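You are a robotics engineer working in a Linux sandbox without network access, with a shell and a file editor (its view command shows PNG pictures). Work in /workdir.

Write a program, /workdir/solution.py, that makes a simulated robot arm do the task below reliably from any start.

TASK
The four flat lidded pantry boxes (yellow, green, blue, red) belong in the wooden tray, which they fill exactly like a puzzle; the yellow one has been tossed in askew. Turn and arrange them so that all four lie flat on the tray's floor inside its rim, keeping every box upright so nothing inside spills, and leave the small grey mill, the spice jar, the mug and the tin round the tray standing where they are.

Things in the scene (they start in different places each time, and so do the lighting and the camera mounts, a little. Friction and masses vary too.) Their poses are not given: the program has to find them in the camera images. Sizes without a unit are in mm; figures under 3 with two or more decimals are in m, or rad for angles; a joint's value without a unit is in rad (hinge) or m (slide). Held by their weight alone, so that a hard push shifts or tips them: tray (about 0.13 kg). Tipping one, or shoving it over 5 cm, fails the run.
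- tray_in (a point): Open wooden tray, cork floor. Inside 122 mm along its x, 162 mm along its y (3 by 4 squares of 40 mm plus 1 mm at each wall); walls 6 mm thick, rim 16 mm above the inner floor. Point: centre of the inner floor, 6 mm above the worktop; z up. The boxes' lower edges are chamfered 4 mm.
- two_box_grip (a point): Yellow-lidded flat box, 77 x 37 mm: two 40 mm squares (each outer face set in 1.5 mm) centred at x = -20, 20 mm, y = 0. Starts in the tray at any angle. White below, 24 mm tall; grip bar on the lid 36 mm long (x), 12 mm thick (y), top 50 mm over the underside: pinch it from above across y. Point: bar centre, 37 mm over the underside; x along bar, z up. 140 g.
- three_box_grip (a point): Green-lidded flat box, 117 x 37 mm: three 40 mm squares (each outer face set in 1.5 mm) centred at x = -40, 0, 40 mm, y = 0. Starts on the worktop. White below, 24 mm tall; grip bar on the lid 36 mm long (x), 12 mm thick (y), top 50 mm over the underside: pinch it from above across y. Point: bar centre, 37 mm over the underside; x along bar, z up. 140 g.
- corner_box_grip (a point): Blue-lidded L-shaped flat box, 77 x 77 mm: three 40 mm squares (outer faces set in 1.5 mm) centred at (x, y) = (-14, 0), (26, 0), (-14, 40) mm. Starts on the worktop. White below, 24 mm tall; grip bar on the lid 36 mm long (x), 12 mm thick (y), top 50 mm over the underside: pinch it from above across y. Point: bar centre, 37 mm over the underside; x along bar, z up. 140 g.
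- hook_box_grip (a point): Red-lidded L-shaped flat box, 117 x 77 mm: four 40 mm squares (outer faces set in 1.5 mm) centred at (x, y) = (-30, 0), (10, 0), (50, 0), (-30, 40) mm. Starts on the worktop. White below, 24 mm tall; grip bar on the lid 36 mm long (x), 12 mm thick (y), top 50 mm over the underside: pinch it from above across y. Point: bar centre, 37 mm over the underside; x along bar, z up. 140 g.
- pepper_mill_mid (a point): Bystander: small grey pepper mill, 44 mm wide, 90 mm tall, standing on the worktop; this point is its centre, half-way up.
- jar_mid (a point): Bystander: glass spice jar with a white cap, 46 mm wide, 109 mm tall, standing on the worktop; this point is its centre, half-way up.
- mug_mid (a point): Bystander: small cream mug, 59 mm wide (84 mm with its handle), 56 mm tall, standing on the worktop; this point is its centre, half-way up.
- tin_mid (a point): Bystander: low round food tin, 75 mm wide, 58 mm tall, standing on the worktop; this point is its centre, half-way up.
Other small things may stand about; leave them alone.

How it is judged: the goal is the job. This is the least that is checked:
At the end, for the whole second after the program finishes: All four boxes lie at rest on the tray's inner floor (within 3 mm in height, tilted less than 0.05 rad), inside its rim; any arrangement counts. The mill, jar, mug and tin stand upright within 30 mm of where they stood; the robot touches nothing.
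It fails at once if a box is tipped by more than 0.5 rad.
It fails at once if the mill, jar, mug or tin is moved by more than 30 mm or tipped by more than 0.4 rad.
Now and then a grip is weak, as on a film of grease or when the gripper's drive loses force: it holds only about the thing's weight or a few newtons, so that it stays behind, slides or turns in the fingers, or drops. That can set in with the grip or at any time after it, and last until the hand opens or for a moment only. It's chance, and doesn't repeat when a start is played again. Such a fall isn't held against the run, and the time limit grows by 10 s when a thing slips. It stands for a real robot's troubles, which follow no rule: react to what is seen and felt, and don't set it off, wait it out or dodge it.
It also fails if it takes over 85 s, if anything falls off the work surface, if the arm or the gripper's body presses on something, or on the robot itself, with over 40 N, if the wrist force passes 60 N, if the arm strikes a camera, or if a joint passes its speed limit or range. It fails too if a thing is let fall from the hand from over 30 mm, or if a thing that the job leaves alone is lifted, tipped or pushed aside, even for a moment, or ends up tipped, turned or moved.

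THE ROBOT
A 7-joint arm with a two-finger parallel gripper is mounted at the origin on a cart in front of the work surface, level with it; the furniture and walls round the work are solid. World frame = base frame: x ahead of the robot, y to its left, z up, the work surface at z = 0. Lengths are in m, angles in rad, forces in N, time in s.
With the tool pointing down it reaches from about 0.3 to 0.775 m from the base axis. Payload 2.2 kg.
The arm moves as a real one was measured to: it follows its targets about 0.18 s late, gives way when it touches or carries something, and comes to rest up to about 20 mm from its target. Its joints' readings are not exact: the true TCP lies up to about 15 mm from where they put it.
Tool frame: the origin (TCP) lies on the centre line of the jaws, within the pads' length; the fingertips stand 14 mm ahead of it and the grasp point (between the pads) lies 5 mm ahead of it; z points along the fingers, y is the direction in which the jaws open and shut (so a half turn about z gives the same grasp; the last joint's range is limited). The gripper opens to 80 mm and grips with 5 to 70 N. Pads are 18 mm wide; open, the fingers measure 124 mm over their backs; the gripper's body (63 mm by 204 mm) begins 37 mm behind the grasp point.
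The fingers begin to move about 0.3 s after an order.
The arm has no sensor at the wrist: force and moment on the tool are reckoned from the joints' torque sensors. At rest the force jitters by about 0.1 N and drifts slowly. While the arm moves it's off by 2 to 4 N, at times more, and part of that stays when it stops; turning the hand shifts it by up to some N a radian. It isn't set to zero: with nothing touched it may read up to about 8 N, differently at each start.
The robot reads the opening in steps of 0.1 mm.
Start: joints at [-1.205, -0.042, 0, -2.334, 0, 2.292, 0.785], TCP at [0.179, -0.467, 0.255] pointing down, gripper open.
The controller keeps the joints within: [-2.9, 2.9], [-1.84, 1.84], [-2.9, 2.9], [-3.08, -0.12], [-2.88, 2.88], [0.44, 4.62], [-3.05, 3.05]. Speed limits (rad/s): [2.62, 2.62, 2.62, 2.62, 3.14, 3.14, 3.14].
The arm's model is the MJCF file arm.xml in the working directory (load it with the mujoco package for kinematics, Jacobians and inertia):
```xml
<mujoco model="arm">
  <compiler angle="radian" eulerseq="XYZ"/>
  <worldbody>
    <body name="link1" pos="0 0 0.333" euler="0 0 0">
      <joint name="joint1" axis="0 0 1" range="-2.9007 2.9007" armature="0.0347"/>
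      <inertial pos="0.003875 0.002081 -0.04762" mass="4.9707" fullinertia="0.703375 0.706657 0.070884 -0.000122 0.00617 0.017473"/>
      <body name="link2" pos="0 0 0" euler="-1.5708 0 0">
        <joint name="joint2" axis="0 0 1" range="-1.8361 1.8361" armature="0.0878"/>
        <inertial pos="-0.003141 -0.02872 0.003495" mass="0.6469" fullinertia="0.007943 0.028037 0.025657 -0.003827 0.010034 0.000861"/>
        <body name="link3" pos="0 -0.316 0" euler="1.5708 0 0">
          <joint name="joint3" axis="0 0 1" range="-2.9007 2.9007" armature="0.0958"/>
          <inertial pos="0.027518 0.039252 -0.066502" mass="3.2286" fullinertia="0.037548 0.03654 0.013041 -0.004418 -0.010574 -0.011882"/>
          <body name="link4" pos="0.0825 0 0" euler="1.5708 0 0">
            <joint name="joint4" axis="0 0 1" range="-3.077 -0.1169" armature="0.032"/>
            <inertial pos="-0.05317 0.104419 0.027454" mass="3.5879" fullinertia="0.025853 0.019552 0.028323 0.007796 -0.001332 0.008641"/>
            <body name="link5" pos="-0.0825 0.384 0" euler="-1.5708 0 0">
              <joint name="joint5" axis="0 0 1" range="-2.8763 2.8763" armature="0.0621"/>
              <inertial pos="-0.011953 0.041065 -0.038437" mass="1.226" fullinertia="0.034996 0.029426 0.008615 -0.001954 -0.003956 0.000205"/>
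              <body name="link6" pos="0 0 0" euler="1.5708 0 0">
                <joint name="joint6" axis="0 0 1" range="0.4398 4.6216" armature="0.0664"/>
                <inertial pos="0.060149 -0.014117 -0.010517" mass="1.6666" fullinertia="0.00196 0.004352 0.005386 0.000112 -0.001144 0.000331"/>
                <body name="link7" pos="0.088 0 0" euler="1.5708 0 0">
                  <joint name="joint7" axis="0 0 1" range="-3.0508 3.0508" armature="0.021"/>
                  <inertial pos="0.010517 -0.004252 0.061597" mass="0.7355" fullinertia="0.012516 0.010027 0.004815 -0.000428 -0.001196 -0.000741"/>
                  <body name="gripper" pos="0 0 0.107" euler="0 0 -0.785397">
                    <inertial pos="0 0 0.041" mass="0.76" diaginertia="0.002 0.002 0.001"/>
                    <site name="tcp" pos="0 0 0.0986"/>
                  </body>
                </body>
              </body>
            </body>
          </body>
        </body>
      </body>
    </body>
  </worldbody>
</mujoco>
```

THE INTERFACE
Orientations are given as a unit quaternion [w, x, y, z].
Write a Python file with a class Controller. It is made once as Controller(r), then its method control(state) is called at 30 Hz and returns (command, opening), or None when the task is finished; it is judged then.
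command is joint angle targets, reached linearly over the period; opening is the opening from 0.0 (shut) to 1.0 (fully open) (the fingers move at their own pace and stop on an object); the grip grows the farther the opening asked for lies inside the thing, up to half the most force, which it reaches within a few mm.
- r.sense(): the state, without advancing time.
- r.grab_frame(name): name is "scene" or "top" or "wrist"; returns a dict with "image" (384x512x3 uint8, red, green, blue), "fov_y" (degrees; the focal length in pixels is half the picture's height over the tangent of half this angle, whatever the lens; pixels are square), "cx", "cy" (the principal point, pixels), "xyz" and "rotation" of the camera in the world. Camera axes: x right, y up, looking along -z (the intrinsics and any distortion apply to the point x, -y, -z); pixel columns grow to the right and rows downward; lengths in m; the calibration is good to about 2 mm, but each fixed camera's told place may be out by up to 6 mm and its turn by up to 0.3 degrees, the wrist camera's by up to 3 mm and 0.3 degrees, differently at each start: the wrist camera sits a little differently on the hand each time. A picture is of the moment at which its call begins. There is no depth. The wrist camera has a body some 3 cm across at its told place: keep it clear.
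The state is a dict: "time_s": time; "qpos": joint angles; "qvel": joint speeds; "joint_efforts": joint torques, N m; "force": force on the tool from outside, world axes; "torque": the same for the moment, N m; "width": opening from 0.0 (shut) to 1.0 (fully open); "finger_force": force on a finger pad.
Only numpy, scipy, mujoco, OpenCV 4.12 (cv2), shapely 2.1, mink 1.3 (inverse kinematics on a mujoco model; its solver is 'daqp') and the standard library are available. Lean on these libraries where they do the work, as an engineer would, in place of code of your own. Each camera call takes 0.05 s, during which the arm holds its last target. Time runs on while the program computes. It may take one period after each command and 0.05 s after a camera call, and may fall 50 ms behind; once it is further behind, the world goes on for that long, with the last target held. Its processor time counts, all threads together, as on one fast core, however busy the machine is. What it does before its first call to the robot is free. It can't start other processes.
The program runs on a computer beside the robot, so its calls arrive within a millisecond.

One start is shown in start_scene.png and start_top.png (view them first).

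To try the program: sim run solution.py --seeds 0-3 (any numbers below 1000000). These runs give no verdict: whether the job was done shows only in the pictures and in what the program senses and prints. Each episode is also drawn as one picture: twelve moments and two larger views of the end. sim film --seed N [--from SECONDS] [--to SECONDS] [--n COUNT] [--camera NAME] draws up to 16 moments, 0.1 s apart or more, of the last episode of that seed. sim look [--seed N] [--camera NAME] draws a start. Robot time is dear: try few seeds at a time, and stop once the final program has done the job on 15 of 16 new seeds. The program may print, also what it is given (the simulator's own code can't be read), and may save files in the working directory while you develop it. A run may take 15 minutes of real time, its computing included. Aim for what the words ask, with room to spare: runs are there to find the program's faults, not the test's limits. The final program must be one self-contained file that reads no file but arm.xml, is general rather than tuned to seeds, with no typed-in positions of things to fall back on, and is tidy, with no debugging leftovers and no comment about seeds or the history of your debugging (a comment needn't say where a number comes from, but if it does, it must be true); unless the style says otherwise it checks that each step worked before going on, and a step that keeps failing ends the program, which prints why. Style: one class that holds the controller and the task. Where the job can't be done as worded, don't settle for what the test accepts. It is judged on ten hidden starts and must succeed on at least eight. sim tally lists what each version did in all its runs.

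View /workdir/start_scene.png

View /workdir/start_top.png

```bash
cd /workdir; ls -la; sim --help; sim run --help; sim look --help; sim film --help; nproc; python -V
```

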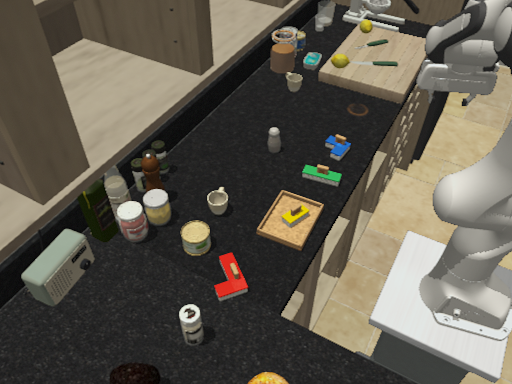

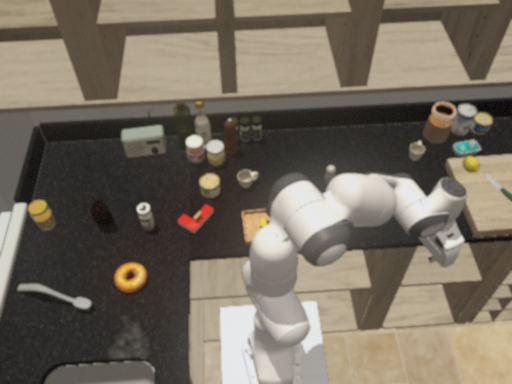

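```text
total 572
drwxr-xr-x  3 agent agent   4096 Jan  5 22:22 .
drwxr-xr-x 23 root  root    4096 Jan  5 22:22 ..
-rw-r--r--  1 agent agent   2541 Jan  1  1970 arm.xml
drwxr-xr-x  2 agent agent   4096 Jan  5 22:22 pics
-rw-r--r--  1 agent agent 292146 Jan  1  1970 start_scene.png
-rw-r--r--  1 agent agent 273238 Jan  1  1970 start_top.png
usage: sim [-h] {run,look,film,tally} ...

positional arguments:
  {run,look,film,tally}

options:
  -h, --help            show this help message and exit
usage: sim run [-h] [--seeds SEEDS] [--film] program

positional arguments:
  program

options:
  -h, --help     show this help message and exit
  --seeds SEEDS
  --film
usage: sim look [-h] [--seed SEED] [--camera CAMERA]

options:
  -h, --help       show this help message and exit
  --seed SEED
  --camera CAMERA
usage: sim film [-h] [--seed SEED] [--from START] [--to STOP] [--n N]
                [--camera CAMERA]

options:
  -h, --help       show this help message and exit
  --seed SEED
  --from START
  --to STOP
  --n N
  --camera CAMERA
4
Python 3.13.15
```

```bash
cd /workdir; for s in 1 2 3 4 5 6; do sim look --seed $s --camera scene; done; sim look --seed 1 --camera wrist; sim look --seed 1 --camera top; sim look --seed 2; ls pics; sim tally
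```

```text
picture: /workdir/pics/look_1.png
picture: /workdir/pics/look_2.png
picture: /workdir/pics/look_3.png
picture: /workdir/pics/look_4.png
picture: /workdir/pics/look_5.png
picture: /workdir/pics/look_6.png
picture: /workdir/pics/look_7.png
picture: /workdir/pics/look_8.png
picture: /workdir/pics/look_9.png
look_1.png
look_2.png
look_3.png
look_4.png
look_5.png
look_6.png
look_7.png
look_8.png
look_9.png
no runs yet
```

```bash
cd /workdir; python -c "
import cv2,numpy as np
I=[cv2.imread(f'pics/look_{i}.png') for i in range(1,10)]
print([i.shape for i in I])
I=[cv2.resize(i,(512,384)) for i in I]
cv2.imwrite('m.png',np.vstack([np.hstack(I[k:k+3]) for k in (0,3,6)]))"
```

View /workdir/m.png

```text
[(384, 512, 3), (384, 512, 3), (384, 512, 3), (384, 512, 3), (384, 512, 3), (384, 512, 3), (384, 512, 3), (384, 512, 3), (384, 512, 3)]
```

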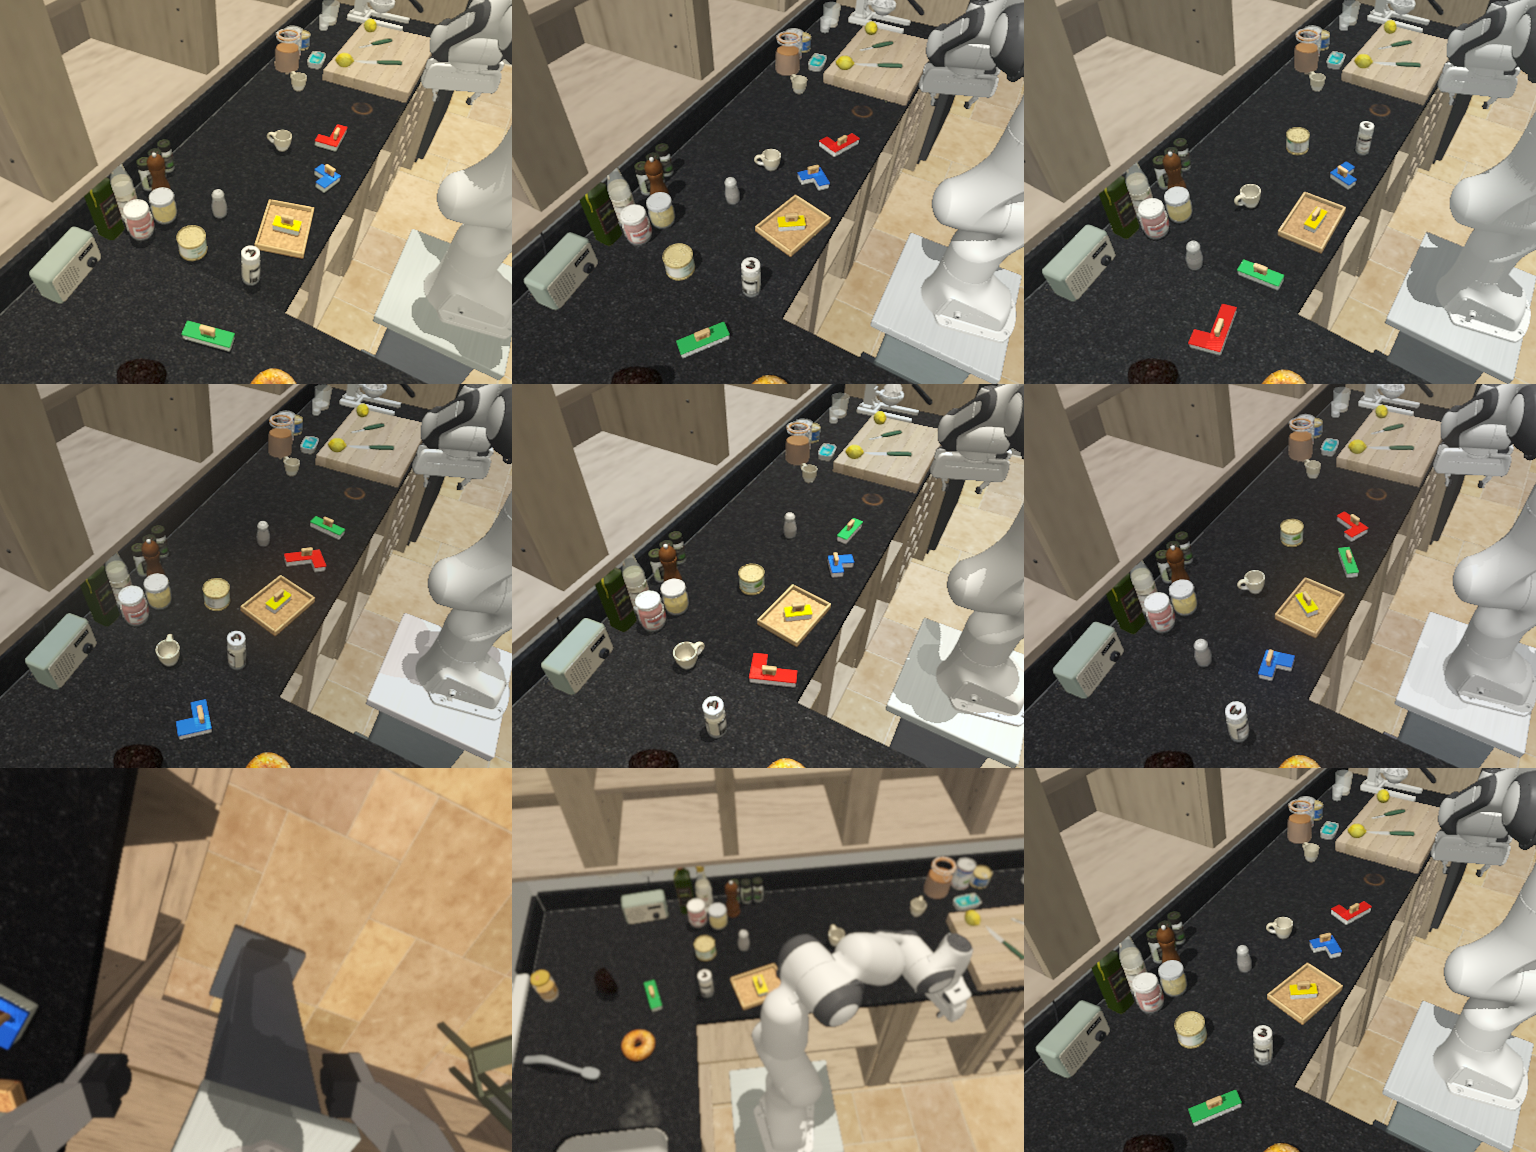

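```bash
cd /workdir; mkdir -p data; cat > probe.py <<'E'
import numpy as np, mujoco, pickle, time
from scipy.spatial.transform import Rotation as Rot
class Controller:
    def __init__(s,r):
        s.r=r; s.m=mujoco.MjModel.from_xml_path('arm.xml'); s.d=mujoco.MjData(s.m)
        s.log=[]; s.fr=[]; s.g=s.run()
    def fk(s,q):
        s.d.qpos[:]=q; mujoco.mj_kinematics(s.m,s.d); mujoco.mj_comPos(s.m,s.d)
        return s.d.site_xpos[0].copy(), s.d.site_xmat[0].reshape(3,3).copy()
    def ik(s,q,p,yaw):
        R=Rot.from_euler('z',yaw).as_matrix()@np.diag([1,-1,-1]); q=q.copy()
        for i in range(6):
            pp,RR=s.fk(q); J=np.zeros((6,7)); mujoco.mj_jacSite(s.m,s.d,J[:3],J[3:],0)
            e=np.r_[p-pp,Rot.from_matrix(R@RR.T).as_rotvec()]
            k=[0,1,3,4,5,6]; q[k]+=np.linalg.solve(J[:,k],e)
        return q
    def snap(s,names=('wrist',)):
        for n in names:
            st=s.r.sense(); s.fr.append((n,st,s.r.grab_frame(n)))
    def move(s,p,yaw,T,w=1.0):
        p0,y0=s.p.copy(),s.yaw; n=int(T*30)
        for i in range(1,n+int(w*30)+1):
            u=min(i/n,1); u=u**3*(10-15*u+6*u*u)
            s.p=p0+(np.array(p)-p0)*u; s.yaw=y0+(yaw-y0)*u
            s.q=s.ik(s.q,s.p,s.yaw); yield
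    def run(s):
        s.q=np.array(s.st['qpos']); s.p,R=s.fk(s.q); s.yaw=np.arctan2(R[1,0],R[0,0]); s.o=1.
        print(s.st,s.p,R)
        s.snap(('scene','top','wrist'))
        for f in s.fr: print({k:v for k,v in f[2].items() if k!='image'})
        yield from s.move([.42,-.25,.2],0,2); s.snap(('scene','top','wrist'))
        yield from s.move([.42,0,.2],0,1.2); s.snap(('scene','top','wrist'))
        yield from s.move([.42,0,.12],0,.8); s.snap(('scene','wrist'))
        yield from s.move([.42,0,.12],1.5,1.2); s.snap(('scene','wrist'))
        yield from s.move([.42,0,.12],-1.5,2.2); s.snap(('scene','wrist'))
        s.o=.15
        yield from s.move([.42,0,.2],0,1.2); s.snap(('scene','wrist'))
        s.o=.5
        yield from s.move([.42,.3,.2],0,1.2); s.snap(('scene','top','wrist'))
        s.o=0
        yield from s.move([.42,.3,.15],0,.6); s.snap(('scene','top','wrist'))
        pickle.dump((s.log,s.fr),open('data/probe_%d.pkl'%(time.time()*1000%1e8),'wb'))
    def control(s,st):
        s.st=st
        try: next(s.g)
        except StopIteration: return None
        s.log.append((st,s.q.copy(),s.o))
        return s.q,s.o
E
time sim run probe.py --seeds 2-3; ls data
```

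```text
seed 2: ran (20.85 s)
  peaks (forces smoothed over 0.04 s; joint_speed as a share of its limit): {'wrist_N': 1.89, 'joint_speed': 0.69}
  printed:
    {'time_s': 0.0, 'qpos': array([-1.20508387e+00, -4.18075495e-02,  1.08878275e-04, -2.33766518e+00,
           -8.74213525e-06,  2.29253220e+00,  7.85402741e-01]), 'qvel': array([ 5.11787073e-04,  7.77435307e-05,  5.46022867e-04, -8.37070375e-04,
            4.67657872e-04,  5.85372913e-05,  1.92400285e-04]), 'joint_efforts': array([ 5.18801790e-02, -2.82852070e+01,  2.83463752e-02,  2.21408585e+01,
            3.39015757e-01,  2.57652436e+00,  1.86716038e-02]), 'force': array([-0.11975645, -0.16349469, -2.37717459]), 'torque': array([ 0.06089511, -0.17704796,  0.00774444]), 'finger_force': 0.0, 'width': 0.9994285714285713} [ 0.17837991 -0.4656602   0.25336671] [[ 3.57714654e-01 -9.33830179e-01 -1.19308139e-03]
     [-9.33825020e-01 -3.57716643e-01  3.10402825e-03]
     [-3.32542033e-03  3.77285730e-06 -9.99994471e-01]]
    {'fov_y': 45.63613896837057, 'cx': 254.02126387116508, 'cy': 198.79816050552188, 'xyz': array([0.10302486, 0.76917479, 0.9968552 ]), 'rotation': array([-0.23519981, -0.09332151,  0.35854041,  0.89856603])}
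    {'fov_y': 40.97251066315774, 'cx': 253.759543161456, 'cy': 192.95784210349922, 'xyz': array([-0.60208707,  0.09967077,  1.57691326]), 'rotation': array([-0.63049005, -0.22028015,  0.23173271,  0.70728983])}
    {'fov_y': 68.84007341538192, 'cx': 255.45033522528254, 'cy': 191.64888501954957, 'xyz': array([ 0.19846712, -0.54898182,  0.33272426]), 'rotation': array([-0.17842382,  0.0359233 , -0.19429899,  0.96390993])}
seed 3: ran (20.85 s)
  peaks (forces smoothed over 0.04 s; joint_speed as a share of its limit): {'wrist_N': 1.9, 'joint_speed': 0.69}
  printed:
    {'time_s': 0.0, 'qpos': array([-1.20509423e+00, -4.18094716e-02,  9.82083428e-05, -2.33766639e+00,
            1.72584474e-05,  2.29251800e+00,  7.85406110e-01]), 'qvel': array([ 6.85449909e-05,  2.45332442e-04, -1.30427727e-04, -6.39362638e-04,
            5.62637973e-05, -6.69404625e-04,  8.16652187e-05]), 'joint_efforts': array([ -0.61156525, -26.43058507,  -0.65270903,  20.62242828,
             0.42434202,   2.2773589 ,   0.08276644]), 'force': array([0.99686945, 0.58907438, 1.25151696]), 'torque': array([-0.01148809, -0.07614703,  0.03968899]), 'finger_force': 0.0, 'width': 0.9994285714285713} [ 0.17837133 -0.46566     0.25336591] [[ 3.57675821e-01 -9.33845071e-01 -1.17919917e-03]
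     [-9.33839846e-01 -3.57677765e-01  3.12379271e-03]
     [-3.33891174e-03 -1.61219544e-05 -9.99994426e-01]]
    {'fov_y': 45.63613896837057, 'cx': 254.02126387116508, 'cy': 198.79816050552188, 'xyz': array([0.11257784, 0.78085092, 1.0011192 ]), 'rotation': array([-0.24509886, -0.0899305 ,  0.36013042,  0.89562556])}
    {'fov_y': 40.97251066315774, 'cx': 253.759543161456, 'cy': 192.95784210349922, 'xyz': array([-0.58683676,  0.09924465,  1.57183016]), 'rotation': array([-0.63943704, -0.21587551,  0.23293646,  0.70018471])}
    {'fov_y': 68.84007341538192, 'cx': 255.45033522528254, 'cy': 191.64888501954957, 'xyz': array([ 0.19847084, -0.54897847,  0.33272532]), 'rotation': array([-0.17842382,  0.0359233 , -0.19429899,  0.96390993])}
seed 2 drawn, picture: /workdir/pics/film_2_2.png
seed 3 drawn, picture: /workdir/pics/film_2_3.png
2 run
probe_87923396.pkl
probe_87924041.pkl

real	0m21.887s
user	0m0.018s
sys	0m0.009s
```

```bash
cd /workdir; mv data/probe_87923396.pkl data/pa.pkl; mv data/probe_87924041.pkl data/pb.pkl; cat > an.py <<'E'
import pickle,numpy as np,cv2,probe
from scipy.spatial.transform import Rotation as Rot
np.set_printoptions(precision=4,suppress=True,linewidth=200)
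c=probe.Controller(None)
for nm in 'ab':
    log,fr=pickle.load(open(f'data/p{nm}.pkl','rb'))
    W=[]
    for n,st,f in fr:
        if n=='wrist':
            p,R=c.fk(st['qpos']); Rc=Rot.from_quat(f['rotation'],scalar_first=True).as_matrix()
            print(p,R.T@(f['xyz']-p),(R.T@Rc).ravel(),st['width']); W.append(f['image'][...,::-1])
    cv2.imwrite(f'm{nm}.png',np.vstack([np.hstack(W[k:k+3]) for k in (0,3,6)]))
    for st,q,o in log[::6 if nm=='a' else 30]:
        p,R=c.fk(st['qpos']); pc,Rc=c.fk(q)
        print('%.2f'%st['time_s'],pc,((p-pc)*1e3).round(1),((st['qpos']-q)*1e3).round(1),st['force'].round(1),round(st['width'],3),round(st['finger_force'],1))
E
python an.py
```

View /workdir/ma.png

View /workdir/mb.png

```text
[ 0.1784 -0.4657  0.2534] [ 0.0847  0.011  -0.0797] [ 0.0002  0.9232  0.3843  1.     -0.0002 -0.      0.0001  0.3843 -0.9232] 0.9994285714285713
[ 0.4135 -0.2441  0.1976] [ 0.0847  0.011  -0.0796] [ 0.0003  0.9232  0.3843  1.     -0.0003 -0.      0.0001  0.3843 -0.9232] 0.9994285714285713
[0.4223 0.0019 0.1937] [ 0.0847  0.011  -0.0796] [ 0.0003  0.9232  0.3843  1.     -0.0003 -0.      0.0001  0.3843 -0.9232] 0.9994285714285713
[0.4141 0.0019 0.1149] [ 0.0847  0.011  -0.0796] [ 0.0002  0.9232  0.3843  1.     -0.0003 -0.      0.0001  0.3843 -0.9232] 0.9994285714285713
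[0.4141 0.0019 0.1149] [ 0.0847  0.011  -0.0796] [ 0.0002  0.9232  0.3843  1.     -0.0002 -0.      0.0001  0.3843 -0.9232] 0.9994285714285713
[0.4141 0.0018 0.1149] [ 0.0847  0.011  -0.0796] [ 0.0003  0.9232  0.3843  1.     -0.0003 -0.      0.0001  0.3843 -0.9232] 0.9994285714285713
[0.4194 0.0018 0.1917] [ 0.0847  0.011  -0.0796] [ 0.0002  0.9232  0.3843  1.     -0.0002 -0.      0.0001  0.3843 -0.9232] 0.14914285714285713
[0.4154 0.299  0.1941] [ 0.0847  0.011  -0.0796] [ 0.0002  0.9232  0.3843  1.     -0.0002 -0.      0.0001  0.3843 -0.9232] 0.5005714285714286
[0.4152 0.2987 0.1434] [ 0.0847  0.011  -0.0796] [ 0.0003  0.9232  0.3843  1.     -0.0003 -0.      0.0001  0.3843 -0.9232] 0.005142857142857143
0.00 [ 0.1784 -0.4657  0.2534] [-0. -0.  0.] [-0.   1.5  0.   2.6 -0.  -4.5  0. ] [-0.1 -0.2 -2.4] 0.999 0.0
0.35 [ 0.1816 -0.4628  0.2527] [-3.4 -2.3  0.1] [-8.1  4.5 -0.   6.9  0.  -7.2  7.9] [-0.  -0.3 -2.5] 0.999 0.0
0.55 [ 0.1957 -0.4502  0.2495] [-15.5 -12.2   1.3] [-38.5  17.    0.   26.5  -0.  -18.7  42. ] [-0.7 -0.7 -1.7] 0.999 0.0
0.75 [ 0.2233 -0.4256  0.2435] [-28.6 -26.8   2.6] [-76.7  35.6  -0.   54.3   0.  -34.9  83.1] [ 0.1 -1.1 -2.5] 0.999 0.0
0.95 [ 0.2621 -0.3909  0.2349] [-38.  -40.    2.2] [-111.    46.5    0.    67.2    0.   -41.4  112.4] [-0.6 -0.8 -2.2] 0.999 0.0
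1.15 [ 0.3067 -0.3511  0.225 ] [-42.1 -45.4   2.9] [-129.8   32.1    0.2   52.9   -0.   -42.3  129.2] [-0.5 -1.6 -1.5] 0.999 0.0
1.35 [ 0.3502 -0.3123  0.2154] [-40.7 -41.9   4.1] [-125.4    2.7    1.    21.3    0.   -37.5  133.1] [ 0.   0.5 -2.8] 0.999 0.0
1.55 [ 0.3858 -0.2806  0.2076] [-35.4 -30.5   7.2] [-99.  -32.5   1.7 -13.7  -0.  -31.  122.7] [ 0.5  0.5 -2.5] 0.999 0.0
1.75 [ 0.4089 -0.2599  0.2025] [-27.  -15.6   6.1] [-60.7 -45.6   2.  -35.7   0.  -17.1  97.2] [-0.4  0.8 -3.3] 0.999 0.0
1.95 [ 0.4188 -0.2511  0.2003] [-17.4  -1.3   0.7] [-23.2 -35.7   2.  -41.2   0.   -1.9  63.3] [-0.1  2.3 -3. ] 0.999 0.0
2.15 [ 0.42 -0.25  0.2 ] [-8.6  5.9 -2.1] [ -0.6 -19.6   2.  -29.6   0.    1.2  35.8] [-0.3  1.1 -2.8] 0.999 0.0
2.35 [ 0.42 -0.25  0.2 ] [-6.6  6.  -2.6] [  1.8 -14.4   2.  -24.4   0.    1.2  25.2] [-0.9  1.3 -2.2] 0.999 0.0
2.55 [ 0.42 -0.25  0.2 ] [-6.5  5.9 -2.4] [  1.8 -14.4   2.  -24.    0.    1.2  23.3] [-0.7  1.3 -2.4] 0.999 0.0
2.75 [ 0.42 -0.25  0.2 ] [-6.5  6.  -2.4] [  1.8 -14.4   2.  -24.    0.    1.2  23.1] [-0.7  1.4 -2.2] 0.999 0.0
2.95 [ 0.42 -0.25  0.2 ] [-6.5  5.9 -2.4] [  1.8 -14.4   2.  -24.    0.    1.2  23. ] [-0.9  1.  -2.1] 0.999 0.0
3.15 [ 0.42   -0.2499  0.2   ] [-6.5  5.9 -2.4] [  1.7 -14.3   2.  -23.9   0.    1.1  22.9] [-0.5  1.3 -2.2] 0.999 0.0
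3.50 [ 0.42   -0.2366  0.2   ] [-6.5 -7.5 -2.4] [-22.1   3.2   2.   -1.4   0.   -3.8  -1. ] [-0.7  1.1 -2.2] 0.999 0.0
3.70 [ 0.42   -0.1868  0.2   ] [ -2.9 -50.2  -2.8] [-100.2   62.3    2.    71.3    0.   -18.4  -94.9] [-0.7 -0.4 -1.5] 0.999 0.0
3.90 [ 0.42  -0.112  0.2  ] [  5.3 -83.4  -8.5] [-172.1  116.7    2.   119.4   -0.   -25.6 -182.3] [-0.1 -0.3 -1.9] 0.999 0.0
4.10 [ 0.42   -0.0426  0.2   ] [ 10.4 -74.8  -9.9] [-167.2   99.     2.1   90.1   -0.   -18.7 -182.7] [ 1.1  0.8 -2.5] 0.999 0.0
4.30 [ 0.42   -0.0054  0.2   ] [  7.7 -36.3  -7.1] [ -87.8   53.1    3.6   43.3   -0.   -14.3 -106.5] [ 0.8  2.6 -2.2] 0.999 0.0
4.50 [ 0.42 -0.    0.2 ] [ 3.3 -2.3 -5.9] [ -9.1  31.6   3.9  21.7  -0.  -11.3 -28.8] [ 0.4  4.2 -1.7] 0.999 0.0
4.70 [ 0.42 -0.    0.2 ] [ 2.3  2.2 -6.3] [  2.2  29.5   3.2  18.1   0.   -9.7 -16.3] [ 0.5  2.  -1.1] 0.999 0.0
4.90 [ 0.42 -0.    0.2 ] [ 2.3  1.9 -6.3] [  2.2  29.5   2.4  18.   -0.   -9.6 -16.3] [ 0.8  2.3 -1.3] 0.999 0.0
5.10 [0.42 0.   0.2 ] [ 2.3  1.9 -6.3] [  2.2  29.5   2.4  18.   -0.   -9.6 -16.3] [ 1.   2.2 -1.2] 0.999 0.0
5.30 [ 0.42 -0.    0.2 ] [ 2.3  1.9 -6.3] [  2.2  29.5   2.4  18.   -0.   -9.6 -16.3] [ 0.9  2.3 -1.3] 0.999 0.0
5.50 [0.42   0.     0.1999] [ 2.3  1.9 -6.3] [  2.2  29.4   2.4  18.1  -0.   -9.8 -16.3] [ 0.8  2.2 -1.3] 0.999 0.0
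5.85 [0.42   0.     0.1878] [2.3 1.9 5.8] [  2.2  -0.3   2.4  25.3  -0.  -46.2 -16.3] [ 0.9  2.  -1.1] 0.999 0.0
6.05 [ 0.42   -0.      0.1538] [ 0.5  1.9 34.6] [   2.3  -87.4    2.4   22.8    0.  -119.9  -16.3] [ 0.1  2.6 -0.2] 0.999 0.0
6.25 [0.42   0.     0.1252] [-2.5  1.9 37.2] [   2.2 -114.1    2.4   -2.7    0.  -110.5  -16.3] [ 0.8  1.2 -1.8] 0.999 0.0
6.45 [0.42 0.   0.12] [-4.1  1.9  8.7] [  2.2 -34.5   2.3  -9.4   0.  -31.2 -16.3] [-0.6  1.3 -3.1] 0.999 0.0
6.65 [0.42 0.   0.12] [-6.1  1.9 -5.1] [  2.2   5.    2.2  -9.4   0.   -0.3 -16.3] [-1.1  1.3 -3.3] 0.999 0.0
6.85 [0.42 0.   0.12] [-6.   1.9 -5.1] [  2.2   5.3   2.2  -9.2   0.    0.2 -16.3] [-0.8  1.2 -2.5] 0.999 0.0
7.05 [ 0.42 -0.    0.12] [-5.9  1.9 -5.1] [  2.3   5.3   2.2  -9.2   0.    0.2 -16.3] [-0.9  1.1 -2.6] 0.999 0.0
7.25 [ 0.42 -0.    0.12] [-5.9  1.9 -5.1] [  2.3   5.3   2.2  -9.2   0.    0.2 -16.3] [-1.   1.4 -2.9] 0.999 0.0
7.45 [0.42 0.   0.12] [-6.   1.9 -5.1] [  2.3   5.3   2.2  -9.2   0.    0.2 -16. ] [-1.   1.4 -2.7] 0.999 0.0
7.75 [0.42 0.   0.12] [-5.9  1.9 -5.1] [ 2.3  5.3  2.2 -9.2  0.   0.2 64.3] [-1.1  1.4 -2.7] 0.999 0.0
7.95 [ 0.42 -0.    0.12] [-6.   1.9 -5.1] [  2.3   5.3   2.2  -9.2   0.1   0.2 306.2] [-1.1  1.  -2.2] 0.999 0.0
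8.15 [0.42 0.   0.12] [-5.9  1.9 -5.1] [  2.3   5.3   2.2  -9.2   0.    0.2 482.7] [-1.   1.5 -1.8] 0.999 0.0
8.35 [ 0.42 -0.    0.12] [-5.9  1.9 -5.1] [  2.2   5.3   2.2  -9.2   0.    0.5 486.1] [-1.6  2.1 -2.3] 0.999 0.0
8.55 [ 0.42 -0.    0.12] [-5.9  1.9 -5.1] [  2.2   5.3   2.2  -9.2   0.    0.5 302.6] [-2.3  1.4 -2.9] 0.999 0.0
8.75 [ 0.42 -0.    0.12] [-5.9  1.9 -5.1] [ 2.3  5.3  2.2 -9.2  0.   0.5 96.1] [-2.5  1.  -3.1] 0.999 0.0
8.95 [0.42 0.   0.12] [-5.9  1.9 -5.1] [ 2.3  5.3  2.2 -9.2  0.   0.5 33.7] [-2.   1.1 -2.8] 0.999 0.0
9.15 [ 0.42 -0.    0.12] [-5.9  1.9 -5.1] [ 2.3  5.3  2.2 -9.2  0.   0.5 24.8] [-2.   0.9 -2.7] 0.999 0.0
9.35 [0.42 0.   0.12] [-5.9  1.9 -5.1] [ 2.2  5.3  2.2 -9.2  0.   0.5 23.5] [-2.   1.  -2.8] 0.999 0.0
9.55 [0.42 0.   0.12] [-5.9  1.9 -5.1] [ 2.3  5.3  2.2 -9.2  0.   0.5 23.3] [-2.2  1.1 -2.6] 0.999 0.0
9.75 [0.42 0.   0.12] [-5.9  1.9 -5.1] [ 2.2  5.3  2.2 -9.2  0.   0.5 23.2] [-2.2  0.9 -2.4] 0.999 0.0
10.05 [ 0.42 -0.    0.12] [-5.9  1.9 -5.1] [ 2.2  5.3  2.2 -9.2  0.   0.5 -7. ] [-2.1  0.8 -2.5] 0.999 0.0
10.25 [0.42 0.   0.12] [-5.9  1.8 -5.1] [   2.3    5.3    2.1   -9.2    0.     0.5 -136.2] [-2.3  0.6 -2.8] 0.999 0.0
10.45 [0.42 0.   0.12] [-5.9  1.8 -5.1] [   2.2    5.3    2.1   -9.2    0.     0.5 -292.3] [-2.1  1.2 -2.7] 0.999 0.0
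10.65 [0.42 0.   0.12] [-5.9  1.8 -5.1] [   2.2    5.3    2.    -9.2    0.     0.5 -433.2] [-1.4  2.  -2.6] 0.999 0.0
10.85 [ 0.42 -0.    0.12] [-5.9  1.8 -5.1] [   2.2    5.3    2.1   -9.2    0.     0.5 -532. ] [-1.7  0.9 -2.4] 0.999 0.0
11.05 [0.42 0.   0.12] [-5.9  1.8 -5.1] [   2.2    5.3    2.1   -9.2    0.     0.6 -605.5] [-0.4  1.4 -2.3] 0.999 0.0
11.25 [0.42 0.   0.12] [-5.9  1.8 -5.1] [   2.2    5.3    2.1   -9.2    0.     0.6 -635. ] [-0.9  1.3 -1.9] 0.999 0.0
11.45 [0.42 0.   0.12] [-5.9  1.8 -5.1] [   2.3    5.3    2.1   -9.2    0.     0.6 -563.9] [-0.7 -0.2 -2.2] 0.999 0.0
11.65 [0.42 0.   0.12] [-5.9  1.8 -5.1] [   2.3    5.3    2.1   -9.2    0.     0.6 -358. ] [ 0.1 -0.7 -2.8] 0.999 0.0
11.85 [ 0.42 -0.    0.12] [-5.9  1.8 -5.1] [   2.2    5.3    2.1   -9.2    0.     0.6 -155.7] [ 0.9 -1.1 -1.8] 0.999 0.0
12.05 [0.42 0.   0.12] [-5.9  1.8 -5.1] [  2.2   5.3   2.1  -9.2   0.    0.6 -49.1] [ 0.9 -1.5 -1.8] 0.999 0.0
12.25 [ 0.42 -0.    0.12] [-5.9  1.8 -5.1] [  2.2   5.3   2.1  -9.2   0.1   0.6 -21.8] [ 0.7 -1.3 -2.2] 0.999 0.0
12.45 [ 0.42 -0.    0.12] [-5.9  1.8 -5.1] [  2.2   5.3   2.1  -9.2   0.    0.6 -17.9] [ 0.7 -1.4 -2.3] 0.999 0.0
12.65 [0.42 0.   0.12] [-5.9  1.8 -5.1] [  2.3   5.3   2.1  -9.2   0.    0.6 -17.3] [ 0.6 -1.5 -2.2] 0.999 0.0
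12.85 [0.42 0.   0.12] [-5.9  1.8 -5.1] [  2.2   5.3   2.1  -9.2   0.    0.6 -17.3] [ 0.6 -1.5 -2.1] 0.999 0.0
13.05 [0.42 0.   0.12] [-5.9  1.8 -5.1] [  2.2   5.4   2.1  -9.2   0.    0.6 -17. ] [ 0.8 -1.3 -2.2] 0.999 0.0
13.35 [ 0.42   -0.      0.1243] [-5.9  1.8 -9.4] [ 2.2 18.4  2.1 -9.   0.  13.5 63.4] [ 0.5 -1.6 -2.3] 0.999 0.0
13.55 [0.42   0.     0.1402] [ -5.    1.8 -24.5] [  2.2  65.1   2.1  -8.4   0.   61.6 306. ] [-0.2 -1.  -2.6] 0.924 0.0
13.75 [ 0.42   -0.      0.1642] [ -2.2   1.8 -38.9] [  2.2 108.3   2.1  -9.4   0.  111.5 482.6] [ 0.6 -0.4 -4.2] 0.681 0.0
13.95 [ 0.42   -0.      0.1864] [ -0.1   1.8 -37.8] [  2.2 103.    2.1 -10.8  -0.  107.8 486.1] [ 0.4  0.4 -3. ] 0.434 0.0
14.15 [0.42   0.     0.1983] [  0.4   1.8 -24.2] [  2.2  62.6   2.1 -11.4  -0.   72.9 302.7] [ 1.2  1.  -1.9] 0.189 0.0
14.35 [0.42 0.   0.2 ] [ -0.3   1.8 -11.1] [  2.2  24.6   2.1 -11.   -0.   39.8  96.2] [-0.3  1.6 -2.5] 0.151 0.0
14.55 [0.42 0.   0.2 ] [-0.6  1.8 -8.3] [  2.3  16.7   2.1 -11.1  -0.   33.1  33.8] [-0.1  1.7 -2.8] 0.151 0.0
14.75 [0.42 0.   0.2 ] [-0.6  1.8 -8.3] [  2.2  16.7   2.1 -11.   -0.   32.9  24.8] [ 0.4  1.7 -2.7] 0.149 0.0
14.95 [ 0.42 -0.    0.2 ] [-0.6  1.8 -8.3] [  2.2  16.6   2.1 -11.1  -0.   32.9  23.5] [ 0.1  2.  -2.7] 0.149 0.0
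15.15 [0.42 0.   0.2 ] [-0.6  1.8 -8.3] [  2.2  16.6   2.1 -11.1  -0.   32.9  23.3] [-0.   2.  -2.5] 0.149 0.0
15.35 [0.42   0.0001 0.2   ] [-0.6  1.7 -8.4] [  2.1  16.7   2.1 -11.1  -0.   32.9  23.2] [-0.1  2.  -3. ] 0.149 0.0
15.65 [0.42   0.0161 0.2   ] [ -0.7 -14.3  -8.4] [-36.   15.8   2.1 -12.1  -0.   32.9 -15.1] [ 0.1  1.8 -2.8] 0.149 0.0
15.85 [0.42   0.0758 0.2   ] [ -0.9 -62.4  -8.3] [-148.5   -2.5    2.1  -32.4    0.    35.  -148.3] [-0.6  0.6 -2.2] 0.226 0.0
16.05 [0.42   0.1656 0.2   ] [ -2.8 -97.1  -5.7] [-214.7  -69.5    2.1 -102.8   -0.    44.1 -224.7] [-0.8  0.  -1.7] 0.463 0.0
16.25 [0.42   0.2488 0.2   ] [ -7.5 -90.4   0.4] [-170.1 -131.7    2.1 -166.6    0.    56.1 -185.1] [ 0.3  1.1 -2.6] 0.499 0.0
16.45 [0.42   0.2935 0.2   ] [-11.2 -51.3   1.8] [ -77.3 -108.2    2.2 -141.5    0.    56.   -95.8] [-0.1  3.4 -2.7] 0.501 0.0
16.65 [0.42 0.3  0.2 ] [-9.9 -9.9 -2.4] [ -6.9 -36.2   2.2 -61.    0.   40.9 -27.3] [-0.6  2.9 -2.5] 0.501 0.0
16.85 [0.42 0.3  0.2 ] [-5.5 -0.9 -6.1] [  3.4  -4.4   1.5 -28.5   0.   34.4 -16.6] [-0.5  0.7 -3. ] 0.501 0.0
17.05 [0.42 0.3  0.2 ] [-4.6 -1.  -6. ] [  3.4  -2.8   0.3 -25.6   0.   32.3 -16.6] [-0.8  0.5 -2.9] 0.501 0.0
17.25 [0.42 0.3  0.2 ] [-4.6 -1.  -5.9] [  3.4  -2.8   0.3 -25.4   0.   32.1 -16.6] [-0.8  0.6 -3. ] 0.501 0.0
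17.45 [0.42 0.3  0.2 ] [-4.6 -1.  -5.9] [  3.4  -2.8   0.3 -25.4   0.   32.1 -16.6] [-0.8  0.6 -2.9] 0.501 0.0
17.65 [0.42   0.3    0.1999] [-4.6 -1.  -5.8] [  3.4  -3.    0.3 -25.3   0.   31.9 -16.6] [-0.7  0.5 -3. ] 0.501 0.0
18.00 [0.42   0.3    0.1851] [-4.6 -1.   9. ] [  3.4 -31.9   0.3 -17.5   0.   -4.9 -16.6] [-0.7  0.6 -2.9] 0.501 0.0
18.20 [0.42   0.3    0.1567] [-5.6 -1.7 29.9] [  3.4 -75.7   0.3  -7.4   0.  -69.7 -16.6] [-0.5  1.3 -0.9] 0.423 0.0
18.40 [0.42 0.3  0.15] [-4.4 -0.8 11.4] [  3.4 -32.2   0.3  -6.    0.  -33.7 -16.6] [-0.6  2.1 -2.4] 0.182 0.0
18.60 [0.42 0.3  0.15] [-4.9 -1.3 -6. ] [  3.4   6.9   0.1  -6.    0.1  -2.8 -16.6] [-0.7  2.1 -3.6] 0.007 0.0
18.80 [0.42 0.3  0.15] [-4.8 -1.3 -6.6] [  3.4   8.4   0.1  -5.9   0.   -1.3 -16.6] [-0.7  2.1 -2.6] 0.005 0.0
19.00 [0.42 0.3  0.15] [-4.8 -1.3 -6.6] [  3.4   8.4   0.1  -5.9   0.1  -1.2 -16.6] [-0.9  2.  -2.6] 0.005 0.0
19.20 [0.42 0.3  0.15] [-4.8 -1.3 -6.6] [  3.4   8.4   0.1  -5.9   0.1  -1.2 -16.6] [-0.9  2.1 -2.5] 0.005 0.0
[ 0.1784 -0.4657  0.2534] [ 0.0847  0.011  -0.0796] [ 0.0002  0.9232  0.3843  1.     -0.0003 -0.      0.0001  0.3843 -0.9232] 0.9994285714285713
[ 0.4135 -0.2441  0.1976] [ 0.0847  0.011  -0.0796] [ 0.0003  0.9232  0.3843  1.     -0.0003 -0.      0.0001  0.3843 -0.9232] 0.9994285714285713
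[0.4223 0.0019 0.1937] [ 0.0847  0.011  -0.0796] [ 0.0002  0.9232  0.3843  1.     -0.0003 -0.      0.0001  0.3843 -0.9232] 0.9994285714285713
[0.414  0.0019 0.1149] [ 0.0847  0.011  -0.0796] [ 0.0002  0.9232  0.3843  1.     -0.0003 -0.      0.0001  0.3843 -0.9232] 0.9994285714285713
[0.4141 0.0019 0.1149] [ 0.0847  0.011  -0.0796] [ 0.0003  0.9232  0.3843  1.     -0.0003 -0.      0.0001  0.3843 -0.9232] 0.9994285714285713
[0.4141 0.0018 0.1149] [ 0.0847  0.011  -0.0796] [ 0.0002  0.9232  0.3843  1.     -0.0002 -0.      0.0001  0.3843 -0.9232] 0.9994285714285713
[0.4193 0.0017 0.1917] [ 0.0847  0.011  -0.0796] [ 0.0003  0.9232  0.3843  1.     -0.0003 -0.      0.0001  0.3843 -0.9232] 0.14914285714285713
[0.4155 0.299  0.1941] [ 0.0847  0.011  -0.0796] [ 0.0003  0.9232  0.3843  1.     -0.0003 -0.      0.0001  0.3843 -0.9232] 0.5005714285714286
[0.4152 0.2988 0.1434] [ 0.0847  0.011  -0.0796] [ 0.0002  0.9232  0.3843  1.     -0.0003 -0.      0.0001  0.3843 -0.9232] 0.005142857142857143
0.00 [ 0.1784 -0.4657  0.2534] [-0. -0.  0.] [-0.   1.5  0.   2.6  0.  -4.5  0. ] [1.  0.6 1.3] 0.999 0.0
1.15 [ 0.3067 -0.3511  0.225 ] [-42.1 -45.4   2.9] [-129.8   32.1    0.2   52.9   -0.   -42.3  129.2] [ 0.6  0.1 -0.4] 0.999 0.0
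2.15 [ 0.42 -0.25  0.2 ] [-8.6  5.9 -2.1] [ -0.7 -19.6   2.  -29.6   0.    1.2  35.8] [-0.5 -0.2 -0.8] 0.999 0.0
3.15 [ 0.42   -0.2499  0.2   ] [-6.5  5.9 -2.4] [  1.7 -14.3   2.  -23.9   0.    1.2  22.9] [-1.1 -0.2 -0.8] 0.999 0.0
4.30 [ 0.42   -0.0054  0.2   ] [  7.7 -36.3  -7.1] [ -87.8   53.1    3.6   43.3   -0.   -14.3 -106.5] [-0.9  1.7  0.5] 0.999 0.0
5.30 [ 0.42 -0.    0.2 ] [ 2.3  1.9 -6.3] [  2.2  29.5   2.4  18.   -0.   -9.6 -16.3] [-2.   0.1  0.8] 0.999 0.0
6.45 [0.42 0.   0.12] [-4.1  1.9  8.7] [  2.2 -34.5   2.3  -9.4   0.  -31.2 -16.3] [-1.   0.3  0.3] 0.999 0.0
7.45 [ 0.42 -0.    0.12] [-5.9  1.9 -5.1] [  2.3   5.3   2.2  -9.2   0.    0.2 -16. ] [-0.8  1.3  1.8] 0.999 0.0
8.55 [ 0.42 -0.    0.12] [-5.9  1.9 -5.1] [  2.2   5.3   2.2  -9.2   0.    0.5 302.6] [-2.  -1.2 -0.7] 0.999 0.0
9.55 [ 0.42 -0.    0.12] [-5.9  1.9 -5.1] [ 2.3  5.3  2.2 -9.2  0.   0.5 23.3] [-1.9 -0.5 -0. ] 0.999 0.0
10.65 [0.42 0.   0.12] [-5.9  1.8 -5.1] [   2.3    5.3    2.1   -9.2    0.     0.5 -433.2] [-2.2 -0.6 -0.8] 0.999 0.0
11.65 [0.42 0.   0.12] [-5.9  1.8 -5.1] [   2.3    5.3    2.1   -9.2    0.     0.6 -358. ] [0.6 0.5 0.2] 0.999 0.0
12.65 [ 0.42 -0.    0.12] [-5.9  1.8 -5.1] [  2.2   5.3   2.1  -9.2   0.    0.6 -17.3] [ 1.2 -0.1 -0.5] 0.999 0.0
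13.75 [ 0.42   -0.      0.1642] [ -2.2   1.8 -38.9] [  2.2 108.3   2.1  -9.4  -0.  111.6 482.5] [-0.8 -0.4 -0.2] 0.681 0.0
14.75 [ 0.42 -0.    0.2 ] [-0.6  1.7 -8.3] [  2.2  16.6   2.1 -11.1  -0.   32.9  24.8] [-1.4  0.4 -0.8] 0.149 0.0
15.85 [0.42   0.0758 0.2   ] [ -0.9 -62.4  -8.4] [-148.5   -2.5    2.1  -32.4   -0.    35.  -148.3] [-0.7 -2.1 -0.3] 0.226 0.0
16.85 [0.42 0.3  0.2 ] [-5.5 -0.9 -6.1] [  3.4  -4.4   1.5 -28.5   0.   34.4 -16.6] [-1.9 -0.  -0.9] 0.501 0.0
18.00 [0.42   0.3    0.1851] [-4.6 -1.   9. ] [  3.4 -31.9   0.3 -17.5   0.   -4.9 -16.6] [-2.   0.4 -0.1] 0.501 0.0
19.00 [0.42 0.3  0.15] [-4.8 -1.2 -6.6] [  3.4   8.4   0.1  -5.9   0.1  -1.2 -16.6] [ 0.1 -0.  -0.2] 0.005 0.0
```

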